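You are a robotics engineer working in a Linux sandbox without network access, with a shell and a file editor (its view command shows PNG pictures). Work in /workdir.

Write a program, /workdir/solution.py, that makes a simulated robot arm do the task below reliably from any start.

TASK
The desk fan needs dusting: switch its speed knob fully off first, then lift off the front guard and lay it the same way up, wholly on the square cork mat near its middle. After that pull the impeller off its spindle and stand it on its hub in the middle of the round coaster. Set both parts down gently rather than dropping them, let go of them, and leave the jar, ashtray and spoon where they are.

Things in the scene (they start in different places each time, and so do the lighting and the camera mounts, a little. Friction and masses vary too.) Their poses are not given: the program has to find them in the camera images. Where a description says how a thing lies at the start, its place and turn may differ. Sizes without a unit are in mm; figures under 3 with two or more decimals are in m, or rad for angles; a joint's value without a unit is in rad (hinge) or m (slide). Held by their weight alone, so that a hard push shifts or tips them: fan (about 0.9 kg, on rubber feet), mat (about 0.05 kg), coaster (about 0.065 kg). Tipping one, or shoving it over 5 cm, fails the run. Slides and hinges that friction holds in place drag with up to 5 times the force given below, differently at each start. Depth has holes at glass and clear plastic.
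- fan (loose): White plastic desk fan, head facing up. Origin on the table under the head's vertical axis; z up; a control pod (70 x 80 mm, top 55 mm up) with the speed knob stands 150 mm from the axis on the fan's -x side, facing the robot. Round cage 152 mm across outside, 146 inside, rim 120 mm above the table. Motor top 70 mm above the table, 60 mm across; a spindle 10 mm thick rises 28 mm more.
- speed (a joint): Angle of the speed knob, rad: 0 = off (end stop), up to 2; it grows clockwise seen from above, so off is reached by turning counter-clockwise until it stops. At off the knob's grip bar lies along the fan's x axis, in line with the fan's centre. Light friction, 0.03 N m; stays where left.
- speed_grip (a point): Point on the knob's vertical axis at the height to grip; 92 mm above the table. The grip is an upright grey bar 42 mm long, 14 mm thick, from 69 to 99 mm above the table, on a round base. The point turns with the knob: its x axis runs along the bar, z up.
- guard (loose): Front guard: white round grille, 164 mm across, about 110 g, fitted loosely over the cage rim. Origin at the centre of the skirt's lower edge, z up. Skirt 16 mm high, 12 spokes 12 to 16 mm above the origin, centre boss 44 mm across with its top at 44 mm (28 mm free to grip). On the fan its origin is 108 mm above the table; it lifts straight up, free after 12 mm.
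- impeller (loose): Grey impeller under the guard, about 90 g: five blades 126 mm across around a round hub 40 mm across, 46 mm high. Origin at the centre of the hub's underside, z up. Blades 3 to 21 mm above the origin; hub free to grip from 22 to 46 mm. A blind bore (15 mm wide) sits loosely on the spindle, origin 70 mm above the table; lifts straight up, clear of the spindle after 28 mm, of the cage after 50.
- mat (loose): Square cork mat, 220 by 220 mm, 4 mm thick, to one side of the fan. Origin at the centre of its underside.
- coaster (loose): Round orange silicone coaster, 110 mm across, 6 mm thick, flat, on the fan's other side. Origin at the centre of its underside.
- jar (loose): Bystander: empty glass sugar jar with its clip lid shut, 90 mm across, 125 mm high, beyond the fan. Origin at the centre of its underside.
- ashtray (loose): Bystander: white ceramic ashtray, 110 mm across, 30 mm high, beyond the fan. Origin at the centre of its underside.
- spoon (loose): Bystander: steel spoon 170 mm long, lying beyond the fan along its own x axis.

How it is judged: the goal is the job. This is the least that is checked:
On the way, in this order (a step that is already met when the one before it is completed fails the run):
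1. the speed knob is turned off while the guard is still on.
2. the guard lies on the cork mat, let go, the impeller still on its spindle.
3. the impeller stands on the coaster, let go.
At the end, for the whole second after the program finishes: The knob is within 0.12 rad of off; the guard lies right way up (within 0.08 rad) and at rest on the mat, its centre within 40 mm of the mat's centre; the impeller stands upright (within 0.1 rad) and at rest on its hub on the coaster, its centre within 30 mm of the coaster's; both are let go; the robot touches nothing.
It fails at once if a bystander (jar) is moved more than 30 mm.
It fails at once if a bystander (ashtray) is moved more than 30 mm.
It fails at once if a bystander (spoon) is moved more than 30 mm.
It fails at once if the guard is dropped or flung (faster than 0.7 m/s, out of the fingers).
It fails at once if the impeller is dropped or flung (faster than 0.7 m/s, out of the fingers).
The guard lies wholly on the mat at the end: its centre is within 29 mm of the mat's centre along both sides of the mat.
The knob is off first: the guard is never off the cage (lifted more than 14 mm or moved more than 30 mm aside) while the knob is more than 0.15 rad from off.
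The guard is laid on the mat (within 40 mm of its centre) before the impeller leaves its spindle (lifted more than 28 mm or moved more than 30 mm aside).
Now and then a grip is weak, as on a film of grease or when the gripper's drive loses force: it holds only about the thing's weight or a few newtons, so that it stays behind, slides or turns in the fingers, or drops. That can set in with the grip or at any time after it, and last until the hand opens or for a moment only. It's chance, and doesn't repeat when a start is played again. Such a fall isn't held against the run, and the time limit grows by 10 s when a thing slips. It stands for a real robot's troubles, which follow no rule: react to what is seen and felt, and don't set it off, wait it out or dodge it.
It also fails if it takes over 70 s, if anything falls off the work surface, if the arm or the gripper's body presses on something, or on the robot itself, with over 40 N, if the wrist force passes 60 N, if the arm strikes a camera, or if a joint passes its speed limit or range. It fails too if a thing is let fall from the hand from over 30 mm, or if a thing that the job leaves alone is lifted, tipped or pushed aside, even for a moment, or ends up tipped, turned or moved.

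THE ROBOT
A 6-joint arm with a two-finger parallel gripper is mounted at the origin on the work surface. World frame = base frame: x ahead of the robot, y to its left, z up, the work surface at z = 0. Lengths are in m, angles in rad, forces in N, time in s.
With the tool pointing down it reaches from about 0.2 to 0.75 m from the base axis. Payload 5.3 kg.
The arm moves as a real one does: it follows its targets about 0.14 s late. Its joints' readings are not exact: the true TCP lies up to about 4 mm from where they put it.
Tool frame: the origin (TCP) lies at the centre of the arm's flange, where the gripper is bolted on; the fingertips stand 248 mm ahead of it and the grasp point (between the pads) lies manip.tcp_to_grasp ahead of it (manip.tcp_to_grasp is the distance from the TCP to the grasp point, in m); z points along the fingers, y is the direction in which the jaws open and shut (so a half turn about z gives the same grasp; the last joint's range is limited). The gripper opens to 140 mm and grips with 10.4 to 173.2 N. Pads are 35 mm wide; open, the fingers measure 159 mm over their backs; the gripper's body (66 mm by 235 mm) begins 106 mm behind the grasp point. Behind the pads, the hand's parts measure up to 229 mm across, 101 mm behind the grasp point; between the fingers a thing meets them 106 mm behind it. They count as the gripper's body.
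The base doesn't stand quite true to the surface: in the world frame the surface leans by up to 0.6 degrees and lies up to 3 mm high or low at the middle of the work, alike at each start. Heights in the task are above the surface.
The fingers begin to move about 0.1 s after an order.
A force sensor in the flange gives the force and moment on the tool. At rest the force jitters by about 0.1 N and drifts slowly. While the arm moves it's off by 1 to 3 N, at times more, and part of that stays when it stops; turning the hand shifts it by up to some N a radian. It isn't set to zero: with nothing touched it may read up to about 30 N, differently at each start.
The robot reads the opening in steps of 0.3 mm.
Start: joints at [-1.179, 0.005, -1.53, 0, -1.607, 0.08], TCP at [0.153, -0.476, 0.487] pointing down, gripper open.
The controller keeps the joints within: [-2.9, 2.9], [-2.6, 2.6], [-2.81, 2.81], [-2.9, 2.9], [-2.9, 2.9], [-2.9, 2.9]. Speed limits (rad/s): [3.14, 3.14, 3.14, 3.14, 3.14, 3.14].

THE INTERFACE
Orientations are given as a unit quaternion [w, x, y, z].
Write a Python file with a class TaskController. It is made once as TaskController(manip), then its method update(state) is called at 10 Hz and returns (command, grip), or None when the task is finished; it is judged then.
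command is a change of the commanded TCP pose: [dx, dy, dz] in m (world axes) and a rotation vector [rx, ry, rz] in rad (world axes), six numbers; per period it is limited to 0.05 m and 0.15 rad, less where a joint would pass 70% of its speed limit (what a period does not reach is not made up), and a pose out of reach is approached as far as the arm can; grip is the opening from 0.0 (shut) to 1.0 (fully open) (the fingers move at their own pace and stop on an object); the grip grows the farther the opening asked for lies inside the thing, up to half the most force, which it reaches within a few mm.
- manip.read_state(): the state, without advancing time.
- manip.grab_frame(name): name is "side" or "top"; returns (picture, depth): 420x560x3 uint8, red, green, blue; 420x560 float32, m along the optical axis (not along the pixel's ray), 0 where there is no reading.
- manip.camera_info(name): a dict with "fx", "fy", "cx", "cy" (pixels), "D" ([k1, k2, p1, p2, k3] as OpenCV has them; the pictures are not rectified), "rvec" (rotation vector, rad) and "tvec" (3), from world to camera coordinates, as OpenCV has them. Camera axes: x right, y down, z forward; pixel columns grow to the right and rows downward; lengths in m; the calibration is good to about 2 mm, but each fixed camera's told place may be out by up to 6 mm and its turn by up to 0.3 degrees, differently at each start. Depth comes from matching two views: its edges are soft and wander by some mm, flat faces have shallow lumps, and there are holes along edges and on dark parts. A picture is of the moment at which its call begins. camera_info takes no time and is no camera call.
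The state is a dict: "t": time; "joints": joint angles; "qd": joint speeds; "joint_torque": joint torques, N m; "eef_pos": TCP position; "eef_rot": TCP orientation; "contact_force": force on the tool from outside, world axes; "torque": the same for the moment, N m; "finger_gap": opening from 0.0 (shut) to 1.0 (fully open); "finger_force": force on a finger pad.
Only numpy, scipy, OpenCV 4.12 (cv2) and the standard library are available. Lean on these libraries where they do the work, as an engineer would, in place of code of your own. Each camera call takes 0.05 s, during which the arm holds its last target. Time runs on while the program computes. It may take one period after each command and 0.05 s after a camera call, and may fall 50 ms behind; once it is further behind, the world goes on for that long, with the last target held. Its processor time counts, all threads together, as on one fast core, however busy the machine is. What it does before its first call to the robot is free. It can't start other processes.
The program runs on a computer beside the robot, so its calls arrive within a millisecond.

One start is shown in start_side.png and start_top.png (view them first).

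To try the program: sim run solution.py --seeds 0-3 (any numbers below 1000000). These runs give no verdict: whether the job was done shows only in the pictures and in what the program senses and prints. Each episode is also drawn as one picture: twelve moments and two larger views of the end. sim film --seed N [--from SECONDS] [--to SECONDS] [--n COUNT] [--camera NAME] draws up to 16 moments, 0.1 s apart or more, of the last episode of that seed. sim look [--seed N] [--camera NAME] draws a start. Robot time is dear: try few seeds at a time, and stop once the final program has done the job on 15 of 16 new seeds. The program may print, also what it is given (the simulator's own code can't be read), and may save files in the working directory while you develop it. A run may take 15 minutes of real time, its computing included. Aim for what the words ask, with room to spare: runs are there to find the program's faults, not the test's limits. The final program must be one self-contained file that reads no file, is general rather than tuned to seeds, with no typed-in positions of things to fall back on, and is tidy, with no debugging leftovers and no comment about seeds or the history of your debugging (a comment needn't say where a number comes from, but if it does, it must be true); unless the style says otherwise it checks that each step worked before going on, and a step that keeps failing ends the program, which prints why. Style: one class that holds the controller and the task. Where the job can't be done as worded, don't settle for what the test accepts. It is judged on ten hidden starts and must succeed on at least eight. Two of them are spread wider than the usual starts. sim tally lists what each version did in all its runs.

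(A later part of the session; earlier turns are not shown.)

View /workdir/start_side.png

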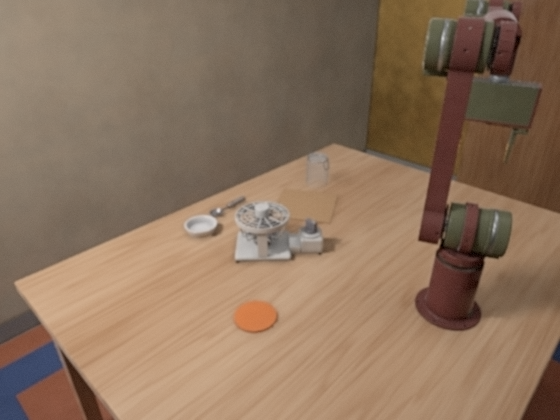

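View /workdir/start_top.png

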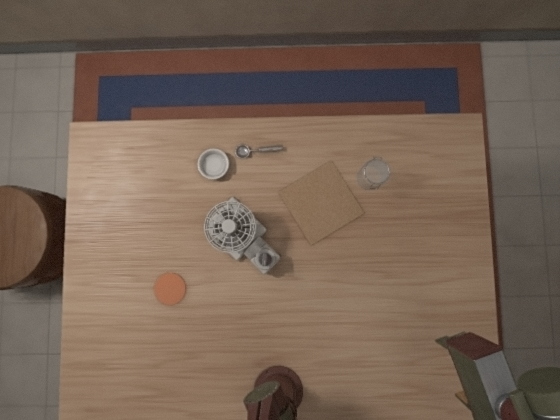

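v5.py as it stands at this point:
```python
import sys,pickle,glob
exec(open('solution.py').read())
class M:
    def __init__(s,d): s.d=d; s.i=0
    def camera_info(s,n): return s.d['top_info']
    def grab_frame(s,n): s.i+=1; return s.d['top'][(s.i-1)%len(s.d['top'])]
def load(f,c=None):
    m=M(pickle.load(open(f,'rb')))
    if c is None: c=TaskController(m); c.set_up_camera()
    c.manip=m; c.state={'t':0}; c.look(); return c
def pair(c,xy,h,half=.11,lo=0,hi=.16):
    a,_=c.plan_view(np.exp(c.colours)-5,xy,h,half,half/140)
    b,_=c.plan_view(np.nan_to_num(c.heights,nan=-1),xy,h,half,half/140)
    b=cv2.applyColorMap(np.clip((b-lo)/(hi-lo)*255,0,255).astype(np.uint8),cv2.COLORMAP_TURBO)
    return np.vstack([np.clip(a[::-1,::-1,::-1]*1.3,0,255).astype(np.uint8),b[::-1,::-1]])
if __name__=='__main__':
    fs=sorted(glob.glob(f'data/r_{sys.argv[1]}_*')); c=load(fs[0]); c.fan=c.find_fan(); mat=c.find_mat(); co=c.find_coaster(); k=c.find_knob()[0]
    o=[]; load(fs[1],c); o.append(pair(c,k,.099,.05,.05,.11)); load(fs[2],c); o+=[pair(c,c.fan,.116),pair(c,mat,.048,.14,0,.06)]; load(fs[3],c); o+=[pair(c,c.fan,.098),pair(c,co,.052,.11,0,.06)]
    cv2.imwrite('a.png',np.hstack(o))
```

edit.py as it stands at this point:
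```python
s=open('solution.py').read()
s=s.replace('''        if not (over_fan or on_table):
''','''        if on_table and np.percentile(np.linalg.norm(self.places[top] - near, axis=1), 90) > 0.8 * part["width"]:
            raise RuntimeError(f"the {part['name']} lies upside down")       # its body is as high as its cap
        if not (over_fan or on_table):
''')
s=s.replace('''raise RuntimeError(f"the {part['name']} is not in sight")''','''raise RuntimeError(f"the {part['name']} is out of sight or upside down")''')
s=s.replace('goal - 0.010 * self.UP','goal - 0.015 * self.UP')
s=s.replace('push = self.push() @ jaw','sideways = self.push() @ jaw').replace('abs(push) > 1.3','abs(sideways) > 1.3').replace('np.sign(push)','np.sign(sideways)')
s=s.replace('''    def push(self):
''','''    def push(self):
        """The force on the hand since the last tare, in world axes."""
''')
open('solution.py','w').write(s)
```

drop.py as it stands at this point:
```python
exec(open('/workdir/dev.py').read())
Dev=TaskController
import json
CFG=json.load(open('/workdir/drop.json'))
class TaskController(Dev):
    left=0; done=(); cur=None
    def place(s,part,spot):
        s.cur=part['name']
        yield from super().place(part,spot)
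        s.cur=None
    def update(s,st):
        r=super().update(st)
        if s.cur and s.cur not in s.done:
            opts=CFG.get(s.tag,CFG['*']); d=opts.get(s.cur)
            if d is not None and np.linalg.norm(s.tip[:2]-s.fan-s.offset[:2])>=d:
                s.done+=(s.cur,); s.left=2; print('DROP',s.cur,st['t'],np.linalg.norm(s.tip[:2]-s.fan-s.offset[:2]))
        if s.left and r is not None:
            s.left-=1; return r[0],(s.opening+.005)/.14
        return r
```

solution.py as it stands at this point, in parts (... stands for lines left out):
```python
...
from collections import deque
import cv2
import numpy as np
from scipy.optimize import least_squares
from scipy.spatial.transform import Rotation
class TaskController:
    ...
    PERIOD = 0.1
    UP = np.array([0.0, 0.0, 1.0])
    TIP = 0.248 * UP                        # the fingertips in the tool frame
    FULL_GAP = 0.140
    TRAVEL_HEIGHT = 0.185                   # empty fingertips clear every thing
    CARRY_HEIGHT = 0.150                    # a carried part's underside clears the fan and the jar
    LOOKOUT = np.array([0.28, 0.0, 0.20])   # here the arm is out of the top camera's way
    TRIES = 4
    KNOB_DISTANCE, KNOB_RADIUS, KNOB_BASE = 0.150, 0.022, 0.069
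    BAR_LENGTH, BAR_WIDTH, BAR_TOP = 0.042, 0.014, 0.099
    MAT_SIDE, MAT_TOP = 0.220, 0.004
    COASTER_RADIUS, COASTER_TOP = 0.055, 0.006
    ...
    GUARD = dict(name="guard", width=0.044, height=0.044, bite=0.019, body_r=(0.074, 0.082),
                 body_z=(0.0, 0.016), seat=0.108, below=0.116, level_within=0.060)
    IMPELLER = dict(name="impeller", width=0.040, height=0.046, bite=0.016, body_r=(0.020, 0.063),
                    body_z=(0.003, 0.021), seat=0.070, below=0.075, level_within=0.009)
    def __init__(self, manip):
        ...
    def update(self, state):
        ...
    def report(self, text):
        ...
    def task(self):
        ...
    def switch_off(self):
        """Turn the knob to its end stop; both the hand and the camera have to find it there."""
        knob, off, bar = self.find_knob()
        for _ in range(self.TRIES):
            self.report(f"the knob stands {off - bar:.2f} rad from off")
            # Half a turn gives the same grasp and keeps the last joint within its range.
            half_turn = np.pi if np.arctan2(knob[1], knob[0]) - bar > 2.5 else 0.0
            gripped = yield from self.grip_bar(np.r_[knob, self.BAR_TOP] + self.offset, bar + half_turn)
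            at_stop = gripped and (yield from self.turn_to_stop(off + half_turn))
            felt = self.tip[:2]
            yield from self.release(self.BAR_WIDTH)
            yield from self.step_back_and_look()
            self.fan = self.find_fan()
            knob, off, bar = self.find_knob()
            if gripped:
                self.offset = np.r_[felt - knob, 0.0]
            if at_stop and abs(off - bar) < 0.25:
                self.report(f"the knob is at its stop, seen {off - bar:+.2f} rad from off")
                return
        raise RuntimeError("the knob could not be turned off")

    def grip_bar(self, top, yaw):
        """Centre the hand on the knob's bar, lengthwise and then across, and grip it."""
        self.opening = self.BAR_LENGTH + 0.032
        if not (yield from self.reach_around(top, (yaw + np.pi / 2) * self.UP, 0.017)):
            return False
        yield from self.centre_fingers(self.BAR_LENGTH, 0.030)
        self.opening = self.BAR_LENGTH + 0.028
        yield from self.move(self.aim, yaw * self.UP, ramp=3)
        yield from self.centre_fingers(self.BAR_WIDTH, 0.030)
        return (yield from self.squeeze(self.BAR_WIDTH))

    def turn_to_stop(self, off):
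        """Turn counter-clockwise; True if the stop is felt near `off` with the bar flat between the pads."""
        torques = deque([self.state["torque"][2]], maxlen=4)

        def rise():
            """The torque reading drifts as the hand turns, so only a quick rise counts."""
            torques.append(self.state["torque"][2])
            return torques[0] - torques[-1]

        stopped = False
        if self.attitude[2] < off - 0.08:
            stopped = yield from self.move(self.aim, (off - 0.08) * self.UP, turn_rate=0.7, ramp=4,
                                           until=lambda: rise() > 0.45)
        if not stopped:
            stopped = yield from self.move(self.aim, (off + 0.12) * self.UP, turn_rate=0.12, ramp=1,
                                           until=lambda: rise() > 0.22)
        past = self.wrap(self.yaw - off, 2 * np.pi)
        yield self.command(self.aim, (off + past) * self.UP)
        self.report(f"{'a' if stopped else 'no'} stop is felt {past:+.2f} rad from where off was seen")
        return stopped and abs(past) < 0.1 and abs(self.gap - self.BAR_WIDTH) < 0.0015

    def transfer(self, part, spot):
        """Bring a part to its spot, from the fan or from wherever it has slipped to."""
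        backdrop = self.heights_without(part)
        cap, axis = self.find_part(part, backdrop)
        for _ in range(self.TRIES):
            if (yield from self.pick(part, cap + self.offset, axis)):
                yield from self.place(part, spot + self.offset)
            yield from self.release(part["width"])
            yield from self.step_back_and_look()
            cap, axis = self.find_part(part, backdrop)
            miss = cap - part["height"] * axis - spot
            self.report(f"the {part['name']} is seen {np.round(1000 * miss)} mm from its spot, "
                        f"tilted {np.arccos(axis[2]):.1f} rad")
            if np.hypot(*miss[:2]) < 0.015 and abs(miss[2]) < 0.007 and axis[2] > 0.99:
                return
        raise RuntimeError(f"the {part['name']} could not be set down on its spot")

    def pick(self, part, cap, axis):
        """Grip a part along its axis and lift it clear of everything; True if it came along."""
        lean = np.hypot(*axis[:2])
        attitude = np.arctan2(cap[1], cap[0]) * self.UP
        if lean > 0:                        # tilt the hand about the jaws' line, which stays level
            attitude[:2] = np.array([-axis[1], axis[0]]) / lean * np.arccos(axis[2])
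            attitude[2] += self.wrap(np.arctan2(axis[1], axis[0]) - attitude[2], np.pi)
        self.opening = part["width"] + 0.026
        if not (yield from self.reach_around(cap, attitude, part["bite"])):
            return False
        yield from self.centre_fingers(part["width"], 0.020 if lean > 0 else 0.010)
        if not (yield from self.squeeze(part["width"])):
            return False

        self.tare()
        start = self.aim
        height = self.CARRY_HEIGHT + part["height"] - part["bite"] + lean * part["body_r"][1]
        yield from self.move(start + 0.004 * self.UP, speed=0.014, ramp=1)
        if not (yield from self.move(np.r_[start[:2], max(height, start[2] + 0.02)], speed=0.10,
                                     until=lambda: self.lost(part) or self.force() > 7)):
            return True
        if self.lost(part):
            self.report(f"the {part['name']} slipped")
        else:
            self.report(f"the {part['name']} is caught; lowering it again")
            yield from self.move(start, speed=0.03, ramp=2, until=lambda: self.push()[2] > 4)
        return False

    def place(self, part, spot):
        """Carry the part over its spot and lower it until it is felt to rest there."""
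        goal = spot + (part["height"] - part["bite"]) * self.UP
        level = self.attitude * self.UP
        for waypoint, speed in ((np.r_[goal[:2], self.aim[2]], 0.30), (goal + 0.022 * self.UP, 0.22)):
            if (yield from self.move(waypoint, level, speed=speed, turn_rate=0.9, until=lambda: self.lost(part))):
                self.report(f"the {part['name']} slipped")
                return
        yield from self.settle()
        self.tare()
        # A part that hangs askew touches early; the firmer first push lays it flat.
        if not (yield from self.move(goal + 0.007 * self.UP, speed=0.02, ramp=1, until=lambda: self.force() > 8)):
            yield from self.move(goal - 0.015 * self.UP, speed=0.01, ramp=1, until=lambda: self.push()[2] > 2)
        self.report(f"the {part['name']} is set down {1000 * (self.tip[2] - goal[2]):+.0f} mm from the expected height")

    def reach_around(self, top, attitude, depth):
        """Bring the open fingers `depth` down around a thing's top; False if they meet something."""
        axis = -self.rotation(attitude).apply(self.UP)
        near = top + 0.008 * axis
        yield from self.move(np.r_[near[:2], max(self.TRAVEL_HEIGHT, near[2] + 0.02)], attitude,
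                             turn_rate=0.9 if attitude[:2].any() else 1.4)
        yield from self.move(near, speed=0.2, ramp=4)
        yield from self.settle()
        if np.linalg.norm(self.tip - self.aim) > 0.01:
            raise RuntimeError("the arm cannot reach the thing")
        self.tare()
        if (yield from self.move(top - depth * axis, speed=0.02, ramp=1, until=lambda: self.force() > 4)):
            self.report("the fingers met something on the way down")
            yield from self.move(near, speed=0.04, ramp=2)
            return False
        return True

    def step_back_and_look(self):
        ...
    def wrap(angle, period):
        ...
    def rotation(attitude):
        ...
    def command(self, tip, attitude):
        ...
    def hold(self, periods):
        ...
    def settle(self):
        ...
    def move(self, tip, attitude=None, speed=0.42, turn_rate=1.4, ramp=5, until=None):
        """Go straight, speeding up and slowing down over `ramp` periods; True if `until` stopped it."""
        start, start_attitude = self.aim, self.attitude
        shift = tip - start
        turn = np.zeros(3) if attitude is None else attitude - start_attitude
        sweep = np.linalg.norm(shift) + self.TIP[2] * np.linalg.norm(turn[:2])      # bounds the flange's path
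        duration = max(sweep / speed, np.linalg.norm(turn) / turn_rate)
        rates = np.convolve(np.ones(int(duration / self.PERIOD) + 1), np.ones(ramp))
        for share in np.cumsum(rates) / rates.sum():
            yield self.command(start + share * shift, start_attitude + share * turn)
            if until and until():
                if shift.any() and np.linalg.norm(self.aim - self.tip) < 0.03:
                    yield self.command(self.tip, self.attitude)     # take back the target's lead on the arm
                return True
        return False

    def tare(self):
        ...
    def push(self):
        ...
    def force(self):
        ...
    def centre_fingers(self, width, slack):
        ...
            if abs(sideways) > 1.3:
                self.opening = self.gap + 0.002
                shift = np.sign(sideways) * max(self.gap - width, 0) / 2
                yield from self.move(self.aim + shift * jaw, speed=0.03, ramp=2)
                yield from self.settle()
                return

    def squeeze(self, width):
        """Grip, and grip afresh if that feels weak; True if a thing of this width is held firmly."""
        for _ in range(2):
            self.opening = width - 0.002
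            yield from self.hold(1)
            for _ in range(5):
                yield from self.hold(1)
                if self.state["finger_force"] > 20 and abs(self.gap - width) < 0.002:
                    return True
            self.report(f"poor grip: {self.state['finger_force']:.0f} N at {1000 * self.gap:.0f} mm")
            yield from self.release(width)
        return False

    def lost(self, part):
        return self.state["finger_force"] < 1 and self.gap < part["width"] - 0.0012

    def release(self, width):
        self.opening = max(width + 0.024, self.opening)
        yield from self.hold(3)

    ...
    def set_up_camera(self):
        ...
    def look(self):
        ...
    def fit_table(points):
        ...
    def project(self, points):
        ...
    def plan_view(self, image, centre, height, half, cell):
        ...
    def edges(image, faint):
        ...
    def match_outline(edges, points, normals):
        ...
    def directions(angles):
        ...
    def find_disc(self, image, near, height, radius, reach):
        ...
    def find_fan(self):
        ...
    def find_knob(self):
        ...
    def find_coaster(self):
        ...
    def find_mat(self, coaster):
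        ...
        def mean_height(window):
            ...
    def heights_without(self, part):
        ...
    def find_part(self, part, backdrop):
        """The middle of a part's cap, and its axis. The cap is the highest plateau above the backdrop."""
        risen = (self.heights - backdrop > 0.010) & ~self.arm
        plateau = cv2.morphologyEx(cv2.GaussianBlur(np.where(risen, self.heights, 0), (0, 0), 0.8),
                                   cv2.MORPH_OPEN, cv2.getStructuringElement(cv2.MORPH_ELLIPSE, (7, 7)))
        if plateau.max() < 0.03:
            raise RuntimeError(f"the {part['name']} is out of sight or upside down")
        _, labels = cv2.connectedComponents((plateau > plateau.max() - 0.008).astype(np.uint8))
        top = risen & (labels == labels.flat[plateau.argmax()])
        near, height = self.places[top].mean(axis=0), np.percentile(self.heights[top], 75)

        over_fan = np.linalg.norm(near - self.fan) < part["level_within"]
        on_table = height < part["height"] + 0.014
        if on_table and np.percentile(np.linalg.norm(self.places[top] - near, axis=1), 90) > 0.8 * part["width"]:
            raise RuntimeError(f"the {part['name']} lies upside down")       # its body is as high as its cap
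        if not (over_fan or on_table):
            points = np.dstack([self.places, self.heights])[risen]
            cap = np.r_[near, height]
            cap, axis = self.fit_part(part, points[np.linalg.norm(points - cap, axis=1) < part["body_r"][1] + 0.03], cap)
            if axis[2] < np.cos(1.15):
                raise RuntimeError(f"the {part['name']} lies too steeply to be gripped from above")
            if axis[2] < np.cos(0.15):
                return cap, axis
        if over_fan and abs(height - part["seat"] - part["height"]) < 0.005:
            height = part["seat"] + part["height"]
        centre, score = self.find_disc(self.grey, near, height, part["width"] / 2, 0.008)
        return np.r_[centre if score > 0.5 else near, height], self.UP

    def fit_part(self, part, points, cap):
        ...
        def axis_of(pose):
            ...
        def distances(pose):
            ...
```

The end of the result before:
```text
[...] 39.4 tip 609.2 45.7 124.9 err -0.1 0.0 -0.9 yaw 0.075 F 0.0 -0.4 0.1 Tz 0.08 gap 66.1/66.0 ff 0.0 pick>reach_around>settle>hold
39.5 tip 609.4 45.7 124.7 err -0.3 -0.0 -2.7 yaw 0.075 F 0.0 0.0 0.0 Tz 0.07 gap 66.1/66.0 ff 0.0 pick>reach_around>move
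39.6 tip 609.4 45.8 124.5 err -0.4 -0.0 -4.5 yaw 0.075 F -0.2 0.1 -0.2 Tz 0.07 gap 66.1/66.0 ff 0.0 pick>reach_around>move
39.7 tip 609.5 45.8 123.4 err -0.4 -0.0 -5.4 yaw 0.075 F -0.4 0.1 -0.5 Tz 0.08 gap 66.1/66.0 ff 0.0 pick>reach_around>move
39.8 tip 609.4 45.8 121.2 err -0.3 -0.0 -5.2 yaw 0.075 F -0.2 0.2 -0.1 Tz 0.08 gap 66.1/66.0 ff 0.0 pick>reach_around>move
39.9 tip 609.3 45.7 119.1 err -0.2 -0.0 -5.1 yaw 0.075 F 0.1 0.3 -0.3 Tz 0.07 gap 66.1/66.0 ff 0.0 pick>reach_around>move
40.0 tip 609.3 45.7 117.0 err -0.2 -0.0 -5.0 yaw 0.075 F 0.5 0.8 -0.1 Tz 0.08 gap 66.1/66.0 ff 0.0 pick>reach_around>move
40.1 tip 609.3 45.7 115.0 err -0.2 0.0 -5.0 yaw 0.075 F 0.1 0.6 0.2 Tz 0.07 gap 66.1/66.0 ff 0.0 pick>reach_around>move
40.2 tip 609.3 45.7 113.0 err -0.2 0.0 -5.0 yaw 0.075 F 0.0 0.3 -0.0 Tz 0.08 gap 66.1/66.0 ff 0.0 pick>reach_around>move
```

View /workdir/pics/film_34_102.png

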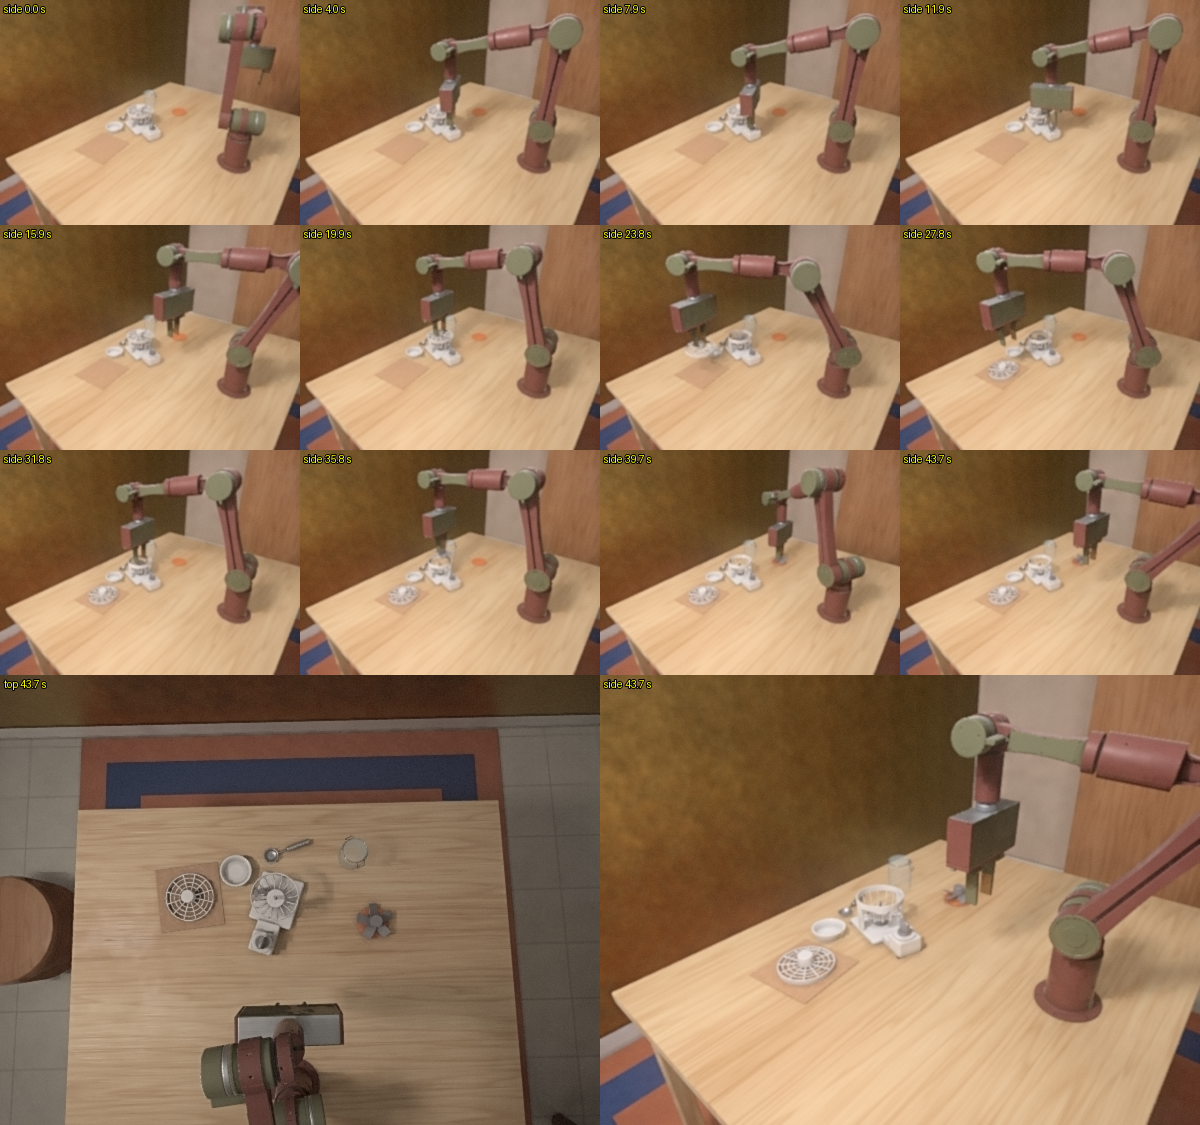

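```bash
cd /workdir; awk '($1>32.8&&$1<36.5)' data/log_*.txt | sed 's/transfer>//'; python3 - <<'E'
from v5 import *
pre='data/r_151738'
c=load(pre+'_0.pkl'); c.fan=c.find_fan()
for n,p in ((0,c.GUARD),(1,c.GUARD),(2,c.IMPELLER),(3,c.IMPELLER)):
    load(f'{pre}_{n}.pkl',c); print(c.find_part(p,c.heights_without(p)), np.nanpercentile(c.heights[np.linalg.norm(c.places-c.fan,axis=-1)<.017],75))
E
```

```text
32.9 tip 609.2 46.9 101.2 err -0.2 -0.0 -1.2 yaw 0.077 F -0.4 0.2 -0.2 Tz 0.07 gap 66.1/50.0 ff 0.0 pick>centre_fingers>settle>hold
33.0 tip 609.2 46.9 100.6 err -0.1 -0.1 -0.6 yaw 0.077 F -0.4 0.1 -0.4 Tz 0.08 gap 53.2/50.0 ff 0.0 pick>centre_fingers>hold
33.1 tip 609.3 46.9 100.5 err -0.2 -0.1 -0.5 yaw 0.077 F 0.0 0.0 0.0 Tz 0.07 gap 50.5/48.5 ff 0.0 pick>centre_fingers>hold
33.2 tip 609.3 46.9 100.5 err -0.2 -0.1 -0.5 yaw 0.077 F 0.1 0.0 0.0 Tz 0.08 gap 50.2/47.0 ff 0.0 pick>centre_fingers>hold
33.3 tip 609.3 46.9 100.5 err -0.2 -0.1 -0.5 yaw 0.077 F -0.1 -0.2 -0.3 Tz 0.07 gap 48.8/45.5 ff 0.0 pick>centre_fingers>hold
33.4 tip 609.3 46.9 100.5 err -0.2 -0.1 -0.5 yaw 0.077 F 0.1 0.0 -0.1 Tz 0.08 gap 47.2/44.0 ff 0.0 pick>centre_fingers>hold
33.5 tip 609.3 46.9 100.5 err -0.2 -0.1 -0.5 yaw 0.077 F 0.0 0.1 0.1 Tz 0.07 gap 45.9/42.5 ff 0.0 pick>centre_fingers>hold
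33.6 tip 609.3 46.9 100.5 err -0.2 -0.1 -0.5 yaw 0.077 F -0.0 0.1 -0.1 Tz 0.07 gap 44.2/41.0 ff 0.0 pick>centre_fingers>hold
33.7 tip 609.3 46.9 100.5 err -0.2 -0.1 -0.5 yaw 0.077 F 0.1 0.0 0.0 Tz 0.08 gap 42.9/39.5 ff 0.0 pick>centre_fingers>hold
33.8 tip 609.3 46.9 100.5 err -0.2 -0.1 -0.5 yaw 0.077 F -0.1 -0.4 -0.4 Tz 0.08 gap 41.2/38.0 ff 0.2 pick>centre_fingers>hold
33.9 tip 609.3 46.9 100.5 err -0.2 -0.1 -0.5 yaw 0.077 F 0.1 -0.1 -0.4 Tz 0.07 gap 39.9/38.0 ff 4.2 pick>squeeze>hold
34.0 tip 609.3 46.9 100.5 err -0.2 -0.0 -0.5 yaw 0.077 F 0.1 0.3 -0.1 Tz 0.08 gap 39.2/38.0 ff 44.2 pick>squeeze>hold
34.1 tip 609.3 46.9 100.5 err -0.2 -0.0 0.8 yaw 0.077 F 0.0 0.0 0.0 Tz 0.08 gap 38.9/38.0 ff 44.7 pick>move
34.2 tip 609.3 46.9 100.5 err -0.2 -0.1 2.2 yaw 0.077 F -0.0 -0.7 0.1 Tz 0.07 gap 39.9/38.0 ff 2.3 pick>move
34.3 tip 609.3 46.9 100.5 err -0.2 -0.1 3.5 yaw 0.077 F 0.2 -0.6 -0.0 Tz 0.07 gap 39.9/38.0 ff 1.8 pick>move
34.4 tip 609.3 46.9 100.5 err -0.2 -0.1 5.4 yaw 0.077 F 0.0 -0.5 0.1 Tz 0.08 gap 39.9/38.0 ff 1.8 pick>move
34.5 tip 609.2 46.9 100.5 err -0.1 -0.0 9.2 yaw 0.077 F 1.3 -0.4 -0.3 Tz 0.08 gap 39.9/38.0 ff 1.8 pick>move
34.6 tip 607.9 46.7 101.8 err 1.1 0.1 13.6 yaw 0.077 F 0.1 -0.3 1.0 Tz 0.08 gap 39.9/38.0 ff 1.8 pick>move
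34.7 tip 607.9 46.7 105.0 err 1.1 0.1 18.0 yaw 0.077 F 0.0 -0.6 1.2 Tz 0.07 gap 39.9/38.0 ff 1.8 pick>move
34.8 tip 608.0 46.7 109.8 err 1.1 0.1 22.7 yaw 0.077 F 0.5 -0.0 1.7 Tz 0.07 gap 39.9/38.0 ff 1.8 pick>move
34.9 tip 608.4 46.8 117.9 err 0.0 0.0 0.0 yaw 0.077 F 0.5 0.1 1.7 Tz 0.07 gap 38.5/38.0 ff 0.0 pick>move
35.0 tip 609.4 46.9 125.9 err -1.0 -0.1 -8.1 yaw 0.077 F 1.0 -0.6 -2.8 Tz 0.08 gap 38.2/64.0 ff 0.0 release>hold
35.1 tip 608.8 46.9 125.0 err -0.4 -0.1 -7.2 yaw 0.077 F -0.5 -0.3 0.4 Tz 0.07 gap 37.9/64.0 ff 0.0 release>hold
35.2 tip 609.1 46.9 122.1 err -0.7 -0.1 -4.3 yaw 0.077 F 0.2 -0.3 0.5 Tz 0.07 gap 55.8/64.0 ff 0.0 release>hold
35.3 tip 609.0 46.9 120.5 err -0.6 -0.1 2.9 yaw 0.077 F -0.1 -0.2 0.3 Tz 0.08 gap 63.1/64.0 ff 0.0 step_back_and_look>move
35.4 tip 608.9 46.9 120.0 err -0.5 -0.1 14.7 yaw 0.077 F 0.5 -0.1 -0.6 Tz 0.08 gap 63.8/64.0 ff 0.0 step_back_and_look>move
35.5 tip 608.9 46.9 120.9 err -0.5 -0.1 30.6 yaw 0.077 F 0.9 -0.3 2.3 Tz 0.08 gap 64.1/64.0 ff 0.0 step_back_and_look>move
35.6 tip 607.5 46.7 129.1 err 0.9 0.1 39.1 yaw 0.077 F 0.2 -0.4 2.2 Tz 0.08 gap 64.1/64.0 ff 0.0 step_back_and_look>move
35.7 tip 608.0 46.7 145.0 err 0.4 0.1 34.4 yaw 0.077 F 1.0 0.1 1.2 Tz 0.07 gap 64.1/64.0 ff 0.0 step_back_and_look>move
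35.8 tip 608.8 46.9 161.9 err -0.4 -0.1 23.1 yaw 0.077 F -0.2 0.4 -0.5 Tz 0.07 gap 64.1/64.0 ff 0.0 step_back_and_look>move
35.9 tip 609.0 46.9 175.1 err -8.8 -1.3 10.3 yaw 0.077 F -0.1 -0.2 -0.6 Tz 0.08 gap 64.1/64.0 ff 0.0 step_back_and_look>move
36.0 tip 608.1 46.8 182.5 err -24.3 -3.5 3.6 yaw 0.077 F 1.1 -0.6 0.2 Tz 0.07 gap 64.1/64.0 ff 0.0 step_back_and_look>move
36.1 tip 604.1 46.2 188.0 err -45.0 -6.4 -0.8 yaw 0.077 F 2.5 -1.1 -1.5 Tz 0.08 gap 64.1/64.0 ff 0.0 step_back_and_look>move
36.2 tip 588.5 43.9 189.5 err -62.2 -8.8 -0.7 yaw 0.075 F 1.9 -0.2 0.0 Tz 0.08 gap 64.1/64.0 ff 0.0 step_back_and_look>move
36.3 tip 564.2 40.5 190.7 err -78.9 -11.2 -0.1 yaw 0.070 F 1.1 -0.7 0.6 Tz 0.08 gap 64.1/64.0 ff 0.0 step_back_and_look>move
36.4 tip 534.0 36.1 192.5 err -89.8 -12.7 -0.0 yaw 0.062 F 2.1 -0.4 0.0 Tz 0.08 gap 64.1/64.0 ff 0.0 step_back_and_look>move
(array([0.61305988, 0.05081746, 0.152     ]), array([0., 0., 1.])) 0.1516498410927603
(array([0.61294865, 0.05150487, 0.152     ]), array([0., 0., 1.])) 0.15173497873600858
(array([0.6136161 , 0.05165685, 0.116     ]), array([0., 0., 1.])) 0.11532360087053108
(array([0.61362868, 0.05052037, 0.116     ]), array([0., 0., 1.])) 0.11516844187139494
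```

```bash
cd /workdir; cat > edit.py <<'E'
s=open('solution.py').read()
a=s.index('        if not (yield from self.move(np.r_[start[:2], max(height'); b=s.index('    def place(')
s=s[:a]+'''        if not (yield from self.move(np.r_[start[:2], max(height, start[2] + 0.02)], speed=0.10,
                                     until=lambda: self.state["finger_force"] < 6 or self.force() > 7)):
            return True
        if self.lost(part):
            self.report(f"the {part['name']} slipped")
            return False
        if self.force() > 7:
            self.report(f"the {part['name']} is caught on something; lowering it again")
            yield self.command(self.tip, self.attitude)
        else:
            self.report(f"the grip on the {part['name']} went weak; lowering it again")
        yield from self.move(start, speed=0.025, ramp=2, until=lambda: self.lost(part) or self.push()[2] > 4)
        return False

'''+s[b:]
s=s.replace('''                if shift.any() and np.linalg.norm(self.aim - self.tip) < 0.03:
                    yield self.command(self.tip, self.attitude)     # take back the target's lead on the arm
''','''                if speed <= self.FEELING_SPEED:
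                    yield self.command(self.tip, self.attitude)     # take back the target's lead on the arm
''')
s=s.replace('''    TRIES = 4
''','''    FEELING_SPEED = 0.02                    # slow enough to stop gently on contact
    TRIES = 4
''')
s=s.replace('''        yield from self.move(start, speed=0.025, ramp=2, until=lambda: self.lost(part) or self.push()[2] > 4)
''','''        yield from self.move(start, speed=self.FEELING_SPEED, ramp=1,
                             until=lambda: self.lost(part) or self.push()[2] > 4)
''')
s=s.replace('''        if not (yield from self.move(goal + 0.007 * self.UP, speed=0.02, ramp=1, until=lambda: self.force() > 8)):
            yield from self.move(goal - 0.015 * self.UP, speed=0.01, ramp=1, until=lambda: self.push()[2] > 2)
''','''        if not (yield from self.move(goal + 0.007 * self.UP, speed=self.FEELING_SPEED, ramp=1,
                                     until=lambda: self.force() > 8)):
            yield from self.move(goal - 0.015 * self.UP, speed=self.FEELING_SPEED / 2, ramp=1,
                                 until=lambda: self.push()[2] > 2)
''')
s=s.replace('top - depth * axis, speed=0.02,','top - depth * axis, speed=self.FEELING_SPEED,')
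s=s.replace('abs(miss[2]) < 0.007','abs(miss[2]) < 0.010')
s=s.replace('''            raise RuntimeError(f"the {part['name']} lies upside down")       # its body is as high as its cap
''','''            raise RuntimeError(f"the {part['name']} lies upside down")      # the plateau is wider than its cap
''')
s=s.replace('''self.seat''','self.seat').replace('abs(height - part["seat"] - part["height"]) < 0.005','abs(height - part["seat"] - part["height"]) < 0.007')
open('solution.py','w').write(s)
E
python3 edit.py; awk 'length>120' solution.py
cat > weak.py <<'E'
exec(open('/workdir/dev.py').read())
Dev=TaskController
class TaskController(Dev):
    # fakes a low finger-force reading once per part, to exercise the put-back branch
    seen=(); cur=None
    def pick(s,part,cap,axis):
        s.cur=part; r=yield from super().pick(part,cap,axis); s.cur=None; return r
    def update(s,st):
        if s.cur and s.cur['name'] not in s.seen and st['finger_force']>20 and s.tip[2]>0.148:
            s.seen+=(s.cur['name'],); st=dict(st,finger_force=3.0)
        return super().update(st)
E
sim run weak.py --seeds 6-7
```

```text
        bare = ((bare > 0.99) & (np.linalg.norm(grid - coaster, axis=-1) > self.COASTER_RADIUS + 0.01)).astype(np.float32)
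            cap, axis = self.fit_part(part, points[np.linalg.norm(points - cap, axis=1) < part["body_r"][1] + 0.03], cap)
seed 6: ran (67.14 s, 0.64 s of it while the program computed)
  peaks (forces smoothed over 0.04 s; joint_speed as a share of its limit): {'wrist_N': 16.22, 'joint_speed': 0.42}
  printed:
    tag 365425
      0.0 s  the knob stands 1.21 rad from off
     14.9 s  a stop is felt -0.00 rad from where off was seen
     16.7 s  the knob is at its stop, seen -0.02 rad from off
     22.5 s  the grip on the guard went weak; lowering it again
     26.4 s  the guard is seen [ 56. 334. 104.] mm from its spot, tilted 0.0 rad
     37.0 s  the guard is set down +2 mm from the expected height
     39.7 s  the guard is seen [ 2.  2. -2.] mm from its spot, tilted 0.0 rad
     46.3 s  the grip on the impeller went weak; lowering it again
     51.9 s  the impeller is seen [ 202. -308.   64.] mm from its spot, tilted 0.0 rad
     63.4 s  the impeller is set down -0 mm from the expected height
     65.6 s  the impeller is seen [ 1.  0. -1.] mm from its spot, tilted 0.0 rad
     65.6 s  done
seed 7: stopped at 70.00 s: out of time (70.0 s, 0.63 s of it while the program computed)
  peaks (forces smoothed over 0.04 s; joint_speed as a share of its limit): {'wrist_N': 7.04, 'joint_speed': 0.42}
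  printed:
    tag 192021
      0.0 s  the knob stands 0.64 rad from off
     14.7 s  a stop is felt +0.01 rad from where off was seen
     16.7 s  the knob is at its stop, seen -0.01 rad from off
     22.6 s  the grip on the guard went weak; lowering it again
     26.6 s  the guard is seen [ 176. -218.  104.] mm from its spot, tilted 0.0 rad
     37.2 s  the guard is set down -0 mm from the expected height
     39.8 s  the guard is seen [ 3. -1.  1.] mm from its spot, tilted 0.0 rad
     46.1 s  the grip on the impeller went weak; lowering it again
     51.8 s  the impeller is seen [-35. 332.  64.] mm from its spot, tilted 0.0 rad
     57.2 s  the grip on the impeller went weak; lowering it again
     59.7 s  the impeller is seen [-36. 334.  64.] mm from its spot, tilted 0.0 rad
     65.3 s  the grip on the impeller went weak; lowering it again
     67.8 s  the impeller is seen [-36. 332.  64.] mm from its spot, tilted 0.0 rad
seed 6 drawn, picture: /workdir/pics/film_37_6.png
seed 7 drawn, picture: /workdir/pics/film_37_7.png
2 run
```

```bash
cd /workdir; awk '($1>56.3&&$1<58.2)||($1>64.4&&$1<66.3)||($1>49&&$1<50.3)' data/log_192021.txt | sed 's/transfer>//'
```

```text
49.1 tip 615.2 144.6 112.8 err -0.2 -0.1 -5.0 yaw 0.231 F -0.1 0.4 0.2 Tz 0.10 gap 38.9/38.0 ff 44.3 pick>pick>move
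49.2 tip 615.2 144.6 110.8 err -0.2 -0.1 -5.0 yaw 0.231 F 0.1 -0.3 0.6 Tz 0.11 gap 38.9/38.0 ff 44.3 pick>pick>move
49.3 tip 615.2 144.6 108.9 err -0.2 -0.2 -5.0 yaw 0.231 F -0.0 0.1 0.4 Tz 0.11 gap 38.9/38.0 ff 44.3 pick>pick>move
49.4 tip 615.2 144.6 106.9 err -0.2 -0.1 -5.0 yaw 0.231 F 0.3 -0.1 0.1 Tz 0.11 gap 38.9/38.0 ff 44.3 pick>pick>move
49.5 tip 615.2 144.6 105.0 err -0.2 -0.1 -5.0 yaw 0.231 F -0.5 -0.0 0.7 Tz 0.10 gap 38.9/38.0 ff 44.3 pick>pick>move
49.6 tip 615.2 144.6 103.0 err -0.2 -0.1 -3.0 yaw 0.231 F -0.1 -0.3 0.5 Tz 0.10 gap 38.9/64.0 ff 44.3 release>hold
49.7 tip 615.2 144.5 101.2 err -0.1 -0.1 -1.2 yaw 0.231 F 0.2 0.1 0.7 Tz 0.11 gap 38.9/64.0 ff 44.3 release>hold
49.8 tip 615.2 144.6 100.7 err -0.2 -0.1 -0.7 yaw 0.231 F 0.4 0.1 -0.3 Tz 0.11 gap 56.5/64.0 ff 0.0 release>hold
49.9 tip 615.3 144.6 100.6 err -0.3 -0.2 6.5 yaw 0.231 F 0.2 0.3 -0.4 Tz 0.11 gap 63.1/64.0 ff 0.0 step_back_and_look>move
50.0 tip 615.3 144.6 100.6 err -0.3 -0.2 20.6 yaw 0.231 F 0.2 0.1 -0.4 Tz 0.11 gap 63.8/64.0 ff 0.0 step_back_and_look>move
50.1 tip 614.7 144.4 101.8 err 0.3 -0.0 40.7 yaw 0.231 F 0.1 0.9 1.4 Tz 0.11 gap 64.1/64.0 ff 0.0 step_back_and_look>move
50.2 tip 613.3 144.0 111.1 err 1.8 0.4 52.6 yaw 0.231 F -0.6 -0.5 2.8 Tz 0.10 gap 64.1/64.0 ff 0.0 step_back_and_look>move
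56.4 tip 615.2 144.3 100.5 err -0.3 0.3 -0.5 yaw 0.231 F -0.0 -0.4 -0.0 Tz 0.10 gap 42.9/39.5 ff 0.0 pick>pick>centre_fingers>hold
56.5 tip 615.2 144.3 100.5 err -0.3 0.3 -0.5 yaw 0.231 F -0.1 -0.1 0.1 Tz 0.10 gap 41.2/38.0 ff 0.0 pick>pick>centre_fingers>hold
56.6 tip 615.2 144.3 100.5 err -0.3 0.3 -0.5 yaw 0.231 F 0.1 -0.4 -0.1 Tz 0.11 gap 39.9/38.0 ff 4.0 pick>pick>squeeze>hold
56.7 tip 615.2 144.3 100.5 err -0.3 0.3 -0.5 yaw 0.231 F -0.4 -0.0 0.2 Tz 0.11 gap 38.9/38.0 ff 43.5 pick>pick>squeeze>hold
56.8 tip 615.2 144.3 100.5 err -0.3 0.3 0.8 yaw 0.231 F 0.0 0.0 0.0 Tz 0.11 gap 39.2/38.0 ff 36.5 pick>pick>move
56.9 tip 615.2 144.3 100.5 err -0.3 0.3 2.1 yaw 0.231 F -0.0 -0.2 0.0 Tz 0.10 gap 39.9/38.0 ff 1.9 pick>pick>move
57.0 tip 615.2 144.3 100.5 err -0.3 0.3 3.5 yaw 0.231 F 0.2 -0.3 -0.3 Tz 0.11 gap 39.9/38.0 ff 1.6 pick>pick>move
57.1 tip 615.2 144.3 100.5 err -0.3 0.3 5.4 yaw 0.231 F -0.1 -0.5 0.0 Tz 0.11 gap 39.9/38.0 ff 1.6 pick>pick>move
57.2 tip 615.1 144.3 100.5 err -0.3 0.3 3.4 yaw 0.231 F 2.0 0.0 -0.3 Tz 0.10 gap 39.9/38.0 ff 1.6 pick>pick>move
57.3 tip 614.1 144.0 101.5 err 0.7 0.7 0.5 yaw 0.231 F 0.0 -0.8 0.2 Tz 0.10 gap 39.9/38.0 ff 1.6 pick>pick>move
57.4 tip 614.2 144.0 101.8 err 0.6 0.6 -1.8 yaw 0.231 F -0.0 -0.6 0.4 Tz 0.10 gap 39.9/38.0 ff 1.6 pick>pick>move
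57.5 tip 614.2 144.0 101.8 err 0.6 0.6 -1.8 yaw 0.231 F 0.1 -0.5 0.2 Tz 0.10 gap 39.9/64.0 ff 1.6 release>hold
57.6 tip 614.2 144.0 101.8 err 0.6 0.6 -1.8 yaw 0.231 F 0.1 -0.4 0.3 Tz 0.10 gap 39.9/64.0 ff 1.6 release>hold
57.7 tip 614.3 144.0 101.8 err 0.6 0.6 -1.8 yaw 0.231 F 0.2 -0.4 0.2 Tz 0.10 gap 56.8/64.0 ff 0.0 release>hold
57.8 tip 614.8 144.2 101.8 err 0.0 0.4 5.2 yaw 0.231 F 0.3 -0.4 0.1 Tz 0.10 gap 63.1/64.0 ff 0.0 step_back_and_look>move
57.9 tip 615.3 144.3 101.8 err -0.4 0.3 19.4 yaw 0.231 F 0.2 -0.0 0.4 Tz 0.10 gap 63.8/64.0 ff 0.0 step_back_and_look>move
58.0 tip 615.7 144.5 103.4 err -0.9 0.1 39.1 yaw 0.231 F 0.5 0.4 2.2 Tz 0.10 gap 64.1/64.0 ff 0.0 step_back_and_look>move
58.1 tip 614.4 144.7 113.4 err 0.5 -0.1 50.3 yaw 0.231 F -0.0 -0.1 2.9 Tz 0.10 gap 64.1/64.0 ff 0.0 step_back_and_look>move
64.5 tip 614.1 146.0 100.4 err 0.2 -1.5 -0.4 yaw 0.234 F -0.3 0.9 0.4 Tz 0.11 gap 44.5/44.9 ff 0.0 pick>pick>centre_fingers>settle>hold
64.6 tip 614.1 146.0 100.5 err 0.1 -1.6 -0.5 yaw 0.235 F -0.3 0.6 -0.2 Tz 0.09 gap 44.9/44.9 ff 0.0 pick>pick>centre_fingers>settle>hold
64.7 tip 614.1 146.0 100.5 err 0.1 -1.6 -0.5 yaw 0.235 F -0.0 0.7 -0.0 Tz 0.11 gap 44.9/38.0 ff 0.0 pick>pick>squeeze>hold
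64.8 tip 614.1 146.0 100.5 err 0.2 -1.6 -0.5 yaw 0.236 F -0.3 0.3 0.4 Tz 0.11 gap 44.9/38.0 ff 0.0 pick>pick>squeeze>hold
64.9 tip 614.3 145.6 100.5 err 0.0 -1.2 0.8 yaw 0.235 F 0.0 0.0 0.0 Tz 0.10 gap 39.2/38.0 ff 30.8 pick>pick>move
65.0 tip 614.3 145.5 100.5 err -0.0 -1.1 2.2 yaw 0.235 F -0.4 -2.0 -0.8 Tz 0.10 gap 38.9/38.0 ff 44.0 pick>pick>move
65.1 tip 614.3 145.3 100.5 err -0.0 -0.9 3.5 yaw 0.235 F -0.5 -2.4 2.8 Tz 0.11 gap 39.2/38.0 ff 36.5 pick>pick>move
65.2 tip 614.4 145.0 100.5 err -0.1 -0.6 5.4 yaw 0.234 F -0.6 -2.4 1.5 Tz 0.11 gap 39.9/38.0 ff 3.4 pick>pick>move
65.3 tip 614.4 144.7 100.5 err -0.1 -0.3 3.4 yaw 0.234 F 1.2 -2.0 1.4 Tz 0.11 gap 39.9/38.0 ff 3.1 pick>pick>move
65.4 tip 613.4 144.2 101.4 err 0.9 0.2 0.6 yaw 0.233 F -0.7 -2.0 1.6 Tz 0.10 gap 39.9/38.0 ff 3.1 pick>pick>move
65.5 tip 613.6 144.2 101.8 err 0.7 0.3 -1.8 yaw 0.233 F -1.1 -2.1 1.9 Tz 0.10 gap 39.9/38.0 ff 3.1 pick>pick>move
65.6 tip 613.6 144.1 101.8 err 0.7 0.3 -1.8 yaw 0.233 F -0.8 -2.2 2.0 Tz 0.10 gap 39.9/64.0 ff 3.1 release>hold
65.7 tip 613.6 144.1 101.8 err 0.7 0.4 -1.8 yaw 0.233 F -0.7 -2.1 2.0 Tz 0.10 gap 39.9/64.0 ff 3.1 release>hold
65.8 tip 613.6 144.1 101.8 err 0.7 0.4 -1.8 yaw 0.233 F -0.8 -2.1 1.9 Tz 0.10 gap 56.8/64.0 ff 0.0 release>hold
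65.9 tip 614.1 144.3 101.8 err 0.2 0.2 5.3 yaw 0.233 F -0.8 -1.9 1.9 Tz 0.10 gap 63.1/64.0 ff 0.0 step_back_and_look>move
66.0 tip 614.6 144.4 101.8 err -0.3 0.0 19.5 yaw 0.233 F -1.0 -2.2 2.1 Tz 0.10 gap 63.8/64.0 ff 0.0 step_back_and_look>move
66.1 tip 615.1 144.6 103.4 err -0.8 -0.1 39.1 yaw 0.233 F -0.2 -1.7 4.0 Tz 0.10 gap 64.1/64.0 ff 0.0 step_back_and_look>move
66.2 tip 614.0 144.2 113.5 err 0.3 0.2 50.3 yaw 0.233 F -1.6 -2.3 5.0 Tz 0.10 gap 64.1/64.0 ff 0.0 step_back_and_look>move
```

```bash
cd /workdir; cat > edit.py <<'E'
s=open('solution.py').read()
def rep(a,b):
    global s
    assert s.count(a)==1,a
    s=s.replace(a,b)
def between(a,b,new):
    global s
    i=s.index(a); j=s.index(b,i); s=s[:i]+new+s[j:]
rep('''            gripped = yield from self.grip_bar(np.r_[knob, self.BAR_TOP] + self.offset, bar + half_turn)
            at_stop = gripped and (yield from self.turn_to_stop(off + half_turn))
''','''            centred = yield from self.centre_on_bar(np.r_[knob, self.BAR_TOP] + self.offset, bar + half_turn)
            at_stop = centred and (yield from self.turn_off(off + half_turn))
''')
rep('            if gripped:\n','            if centred:\n')
rep('def grip_bar(','def centre_on_bar(')
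rep('''"""Centre the hand on the knob's bar, lengthwise and then across, and grip it."""''','''"""Centre the hand on the knob's bar by touch, lengthwise and then across."""''')
rep('''        return (yield from self.squeeze(self.BAR_WIDTH))
''','''        return True

    def turn_off(self, off):
        """Grip the bar and turn it to its stop, gripping afresh if the turn ends short of that."""
        for _ in range(self.TRIES):
            if (yield from self.squeeze(self.BAR_WIDTH)) and (yield from self.turn_to_stop(off)):
                return True
            if self.attitude[2] > off + 0.05:
                break
            yield from self.release(self.BAR_WIDTH)
        return False
''')
between('        stopped = False\n','    def transfer(','''        stopped = False
        if self.attitude[2] < off - 0.08:
            stopped = yield from self.move(self.aim, (off - 0.08) * self.UP, turn_rate=0.7, ramp=4,
                                           until=lambda: rise() > 0.45 or self.weak())
        if not stopped:
            stopped = yield from self.move(self.aim, (off + 0.12) * self.UP, turn_rate=0.12, ramp=1,
                                           until=lambda: rise() > 0.22 or self.weak())
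        held = not self.weak() and abs(self.gap - self.BAR_WIDTH) < 0.0015
        past = self.wrap(self.yaw - off, 2 * np.pi)
        yield self.command(self.aim, (off + past) * self.UP)
        outcome = "the grip went weak" if not held else "a stop is felt" if stopped else "no stop is felt"
        self.report(f"{outcome} {past:+.2f} rad from where off was seen")
        return stopped and held and abs(past) < 0.1

''')
between('        yield from self.centre_fingers(part["width"], 0.020','    def place(','''        start = self.aim
        height = max(self.CARRY_HEIGHT + part["height"] - part["bite"] + lean * part["body_r"][1], start[2] + 0.02)
        for _ in range(self.TRIES):
            yield from self.centre_fingers(part["width"], 0.020 if lean > 0 else 0.010)
            if (yield from self.squeeze(part["width"])):
                if (yield from self.lift(part, height)):
                    return True
                if self.lost(part) or np.linalg.norm(self.aim - start) > 0.008:
                    return False            # it is no longer where it was picked up
            yield from self.release(part["width"])
        return False

    def lift(self, part, height):
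        """Lift straight up; True if that went well. A part that is caught or weakly held is lowered again."""
        start = self.aim
        self.tare()
        yield from self.move(start + 0.004 * self.UP, speed=0.014, ramp=1)
        if not (yield from self.move(np.r_[start[:2], height], speed=0.10,
                                     until=lambda: self.weak() or self.force() > 7)):
            return True
        if self.lost(part):
            self.report(f"the {part['name']} slipped")
            return False
        if self.weak():
            self.report(f"the grip on the {part['name']} went weak; lowering it again")
        else:
            self.report(f"the {part['name']} is caught on something; lowering it again")
            yield self.command(self.tip, self.attitude)
        yield from self.move(start, speed=self.FEELING_SPEED, ramp=1,
                             until=lambda: self.lost(part) or self.push()[2] > 4)
        return False

''')
between('    def squeeze(','    def lost(','''    def squeeze(self, width):
        """Grip; True if a thing of this width is held firmly."""
        self.opening = width - 0.002
        yield from self.hold(1)
        for _ in range(5):
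            yield from self.hold(1)
            if self.state["finger_force"] > 20 and abs(self.gap - width) < 0.002:
                return True
        self.report(f"poor grip: {self.state['finger_force']:.0f} N at {1000 * self.gap:.0f} mm")
        return False

    def weak(self):
        return self.state["finger_force"] < 6

''')
rep('''        bare = ((bare > 0.99) & (np.linalg.norm(grid - coaster, axis=-1) > self.COASTER_RADIUS + 0.01)).astype(np.float32)
''','''        off_coaster = np.linalg.norm(grid - coaster, axis=-1) > self.COASTER_RADIUS + 0.01
        bare = ((bare > 0.99) & off_coaster).astype(np.float32)
''')
rep('''            cap, axis = self.fit_part(part, points[np.linalg.norm(points - cap, axis=1) < part["body_r"][1] + 0.03], cap)
''','''            close = np.linalg.norm(points - cap, axis=1) < part["body_r"][1] + 0.03
            cap, axis = self.fit_part(part, points[close], cap)
''')
open('solution.py','w').write(s)
E
python3 edit.py
cat >> weak.py <<'E'
W=TaskController
class TaskController(W):
    kn=False; turning=False
    def turn_to_stop(s,off):
        s.turning=off; r=yield from super().turn_to_stop(off); s.turning=False; return r
    def update(s,st):
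        if s.turning is not False and not s.kn and s.yaw>s.turning-.4:
            s.kn=True; st=dict(st,finger_force=3.0)
        return super().update(st)
E
sim run weak.py --seeds 7-8
```

```text
seed 7: ran (57.03 s, 0.63 s of it while the program computed)
  peaks (forces smoothed over 0.04 s; joint_speed as a share of its limit): {'wrist_N': 11.88, 'joint_speed': 0.42}
  printed:
    tag 192021
      0.0 s  the knob stands 0.64 rad from off
     13.4 s  the grip went weak -0.32 rad from where off was seen
     15.6 s  a stop is felt -0.00 rad from where off was seen
     17.6 s  the knob is at its stop, seen +0.02 rad from off
     23.5 s  the grip on the guard went weak; lowering it again
     32.6 s  the guard is set down -0 mm from the expected height
     35.2 s  the guard is seen [ 3. -1.  0.] mm from its spot, tilted 0.0 rad
     41.8 s  the grip on the impeller went weak; lowering it again
     53.0 s  the impeller is set down +1 mm from the expected height
     55.5 s  the impeller is seen [ 2.  4. -2.] mm from its spot, tilted 0.0 rad
     55.5 s  done
seed 8: ran (55.42 s, 0.62 s of it while the program computed)
  peaks (forces smoothed over 0.04 s; joint_speed as a share of its limit): {'wrist_N': 12.1, 'joint_speed': 0.42}
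  printed:
    tag 489909
      0.0 s  the knob stands 0.75 rad from off
     13.3 s  the grip went weak -0.27 rad from where off was seen
     15.4 s  a stop is felt -0.00 rad from where off was seen
     17.3 s  the knob is at its stop, seen +0.04 rad from off
     23.3 s  the grip on the guard went weak; lowering it again
     31.7 s  the guard is set down +6 mm from the expected height
     34.2 s  the guard is seen [ 3.  0. -3.] mm from its spot, tilted 0.0 rad
     40.4 s  the grip on the impeller went weak; lowering it again
     51.6 s  the impeller is set down +2 mm from the expected height
     53.9 s  the impeller is seen [-1.  0. -4.] mm from its spot, tilted 0.0 rad
     53.9 s  done
seed 7 drawn, picture: /workdir/pics/film_39_7.png
seed 8 drawn, picture: /workdir/pics/film_39_8.png
2 run
```

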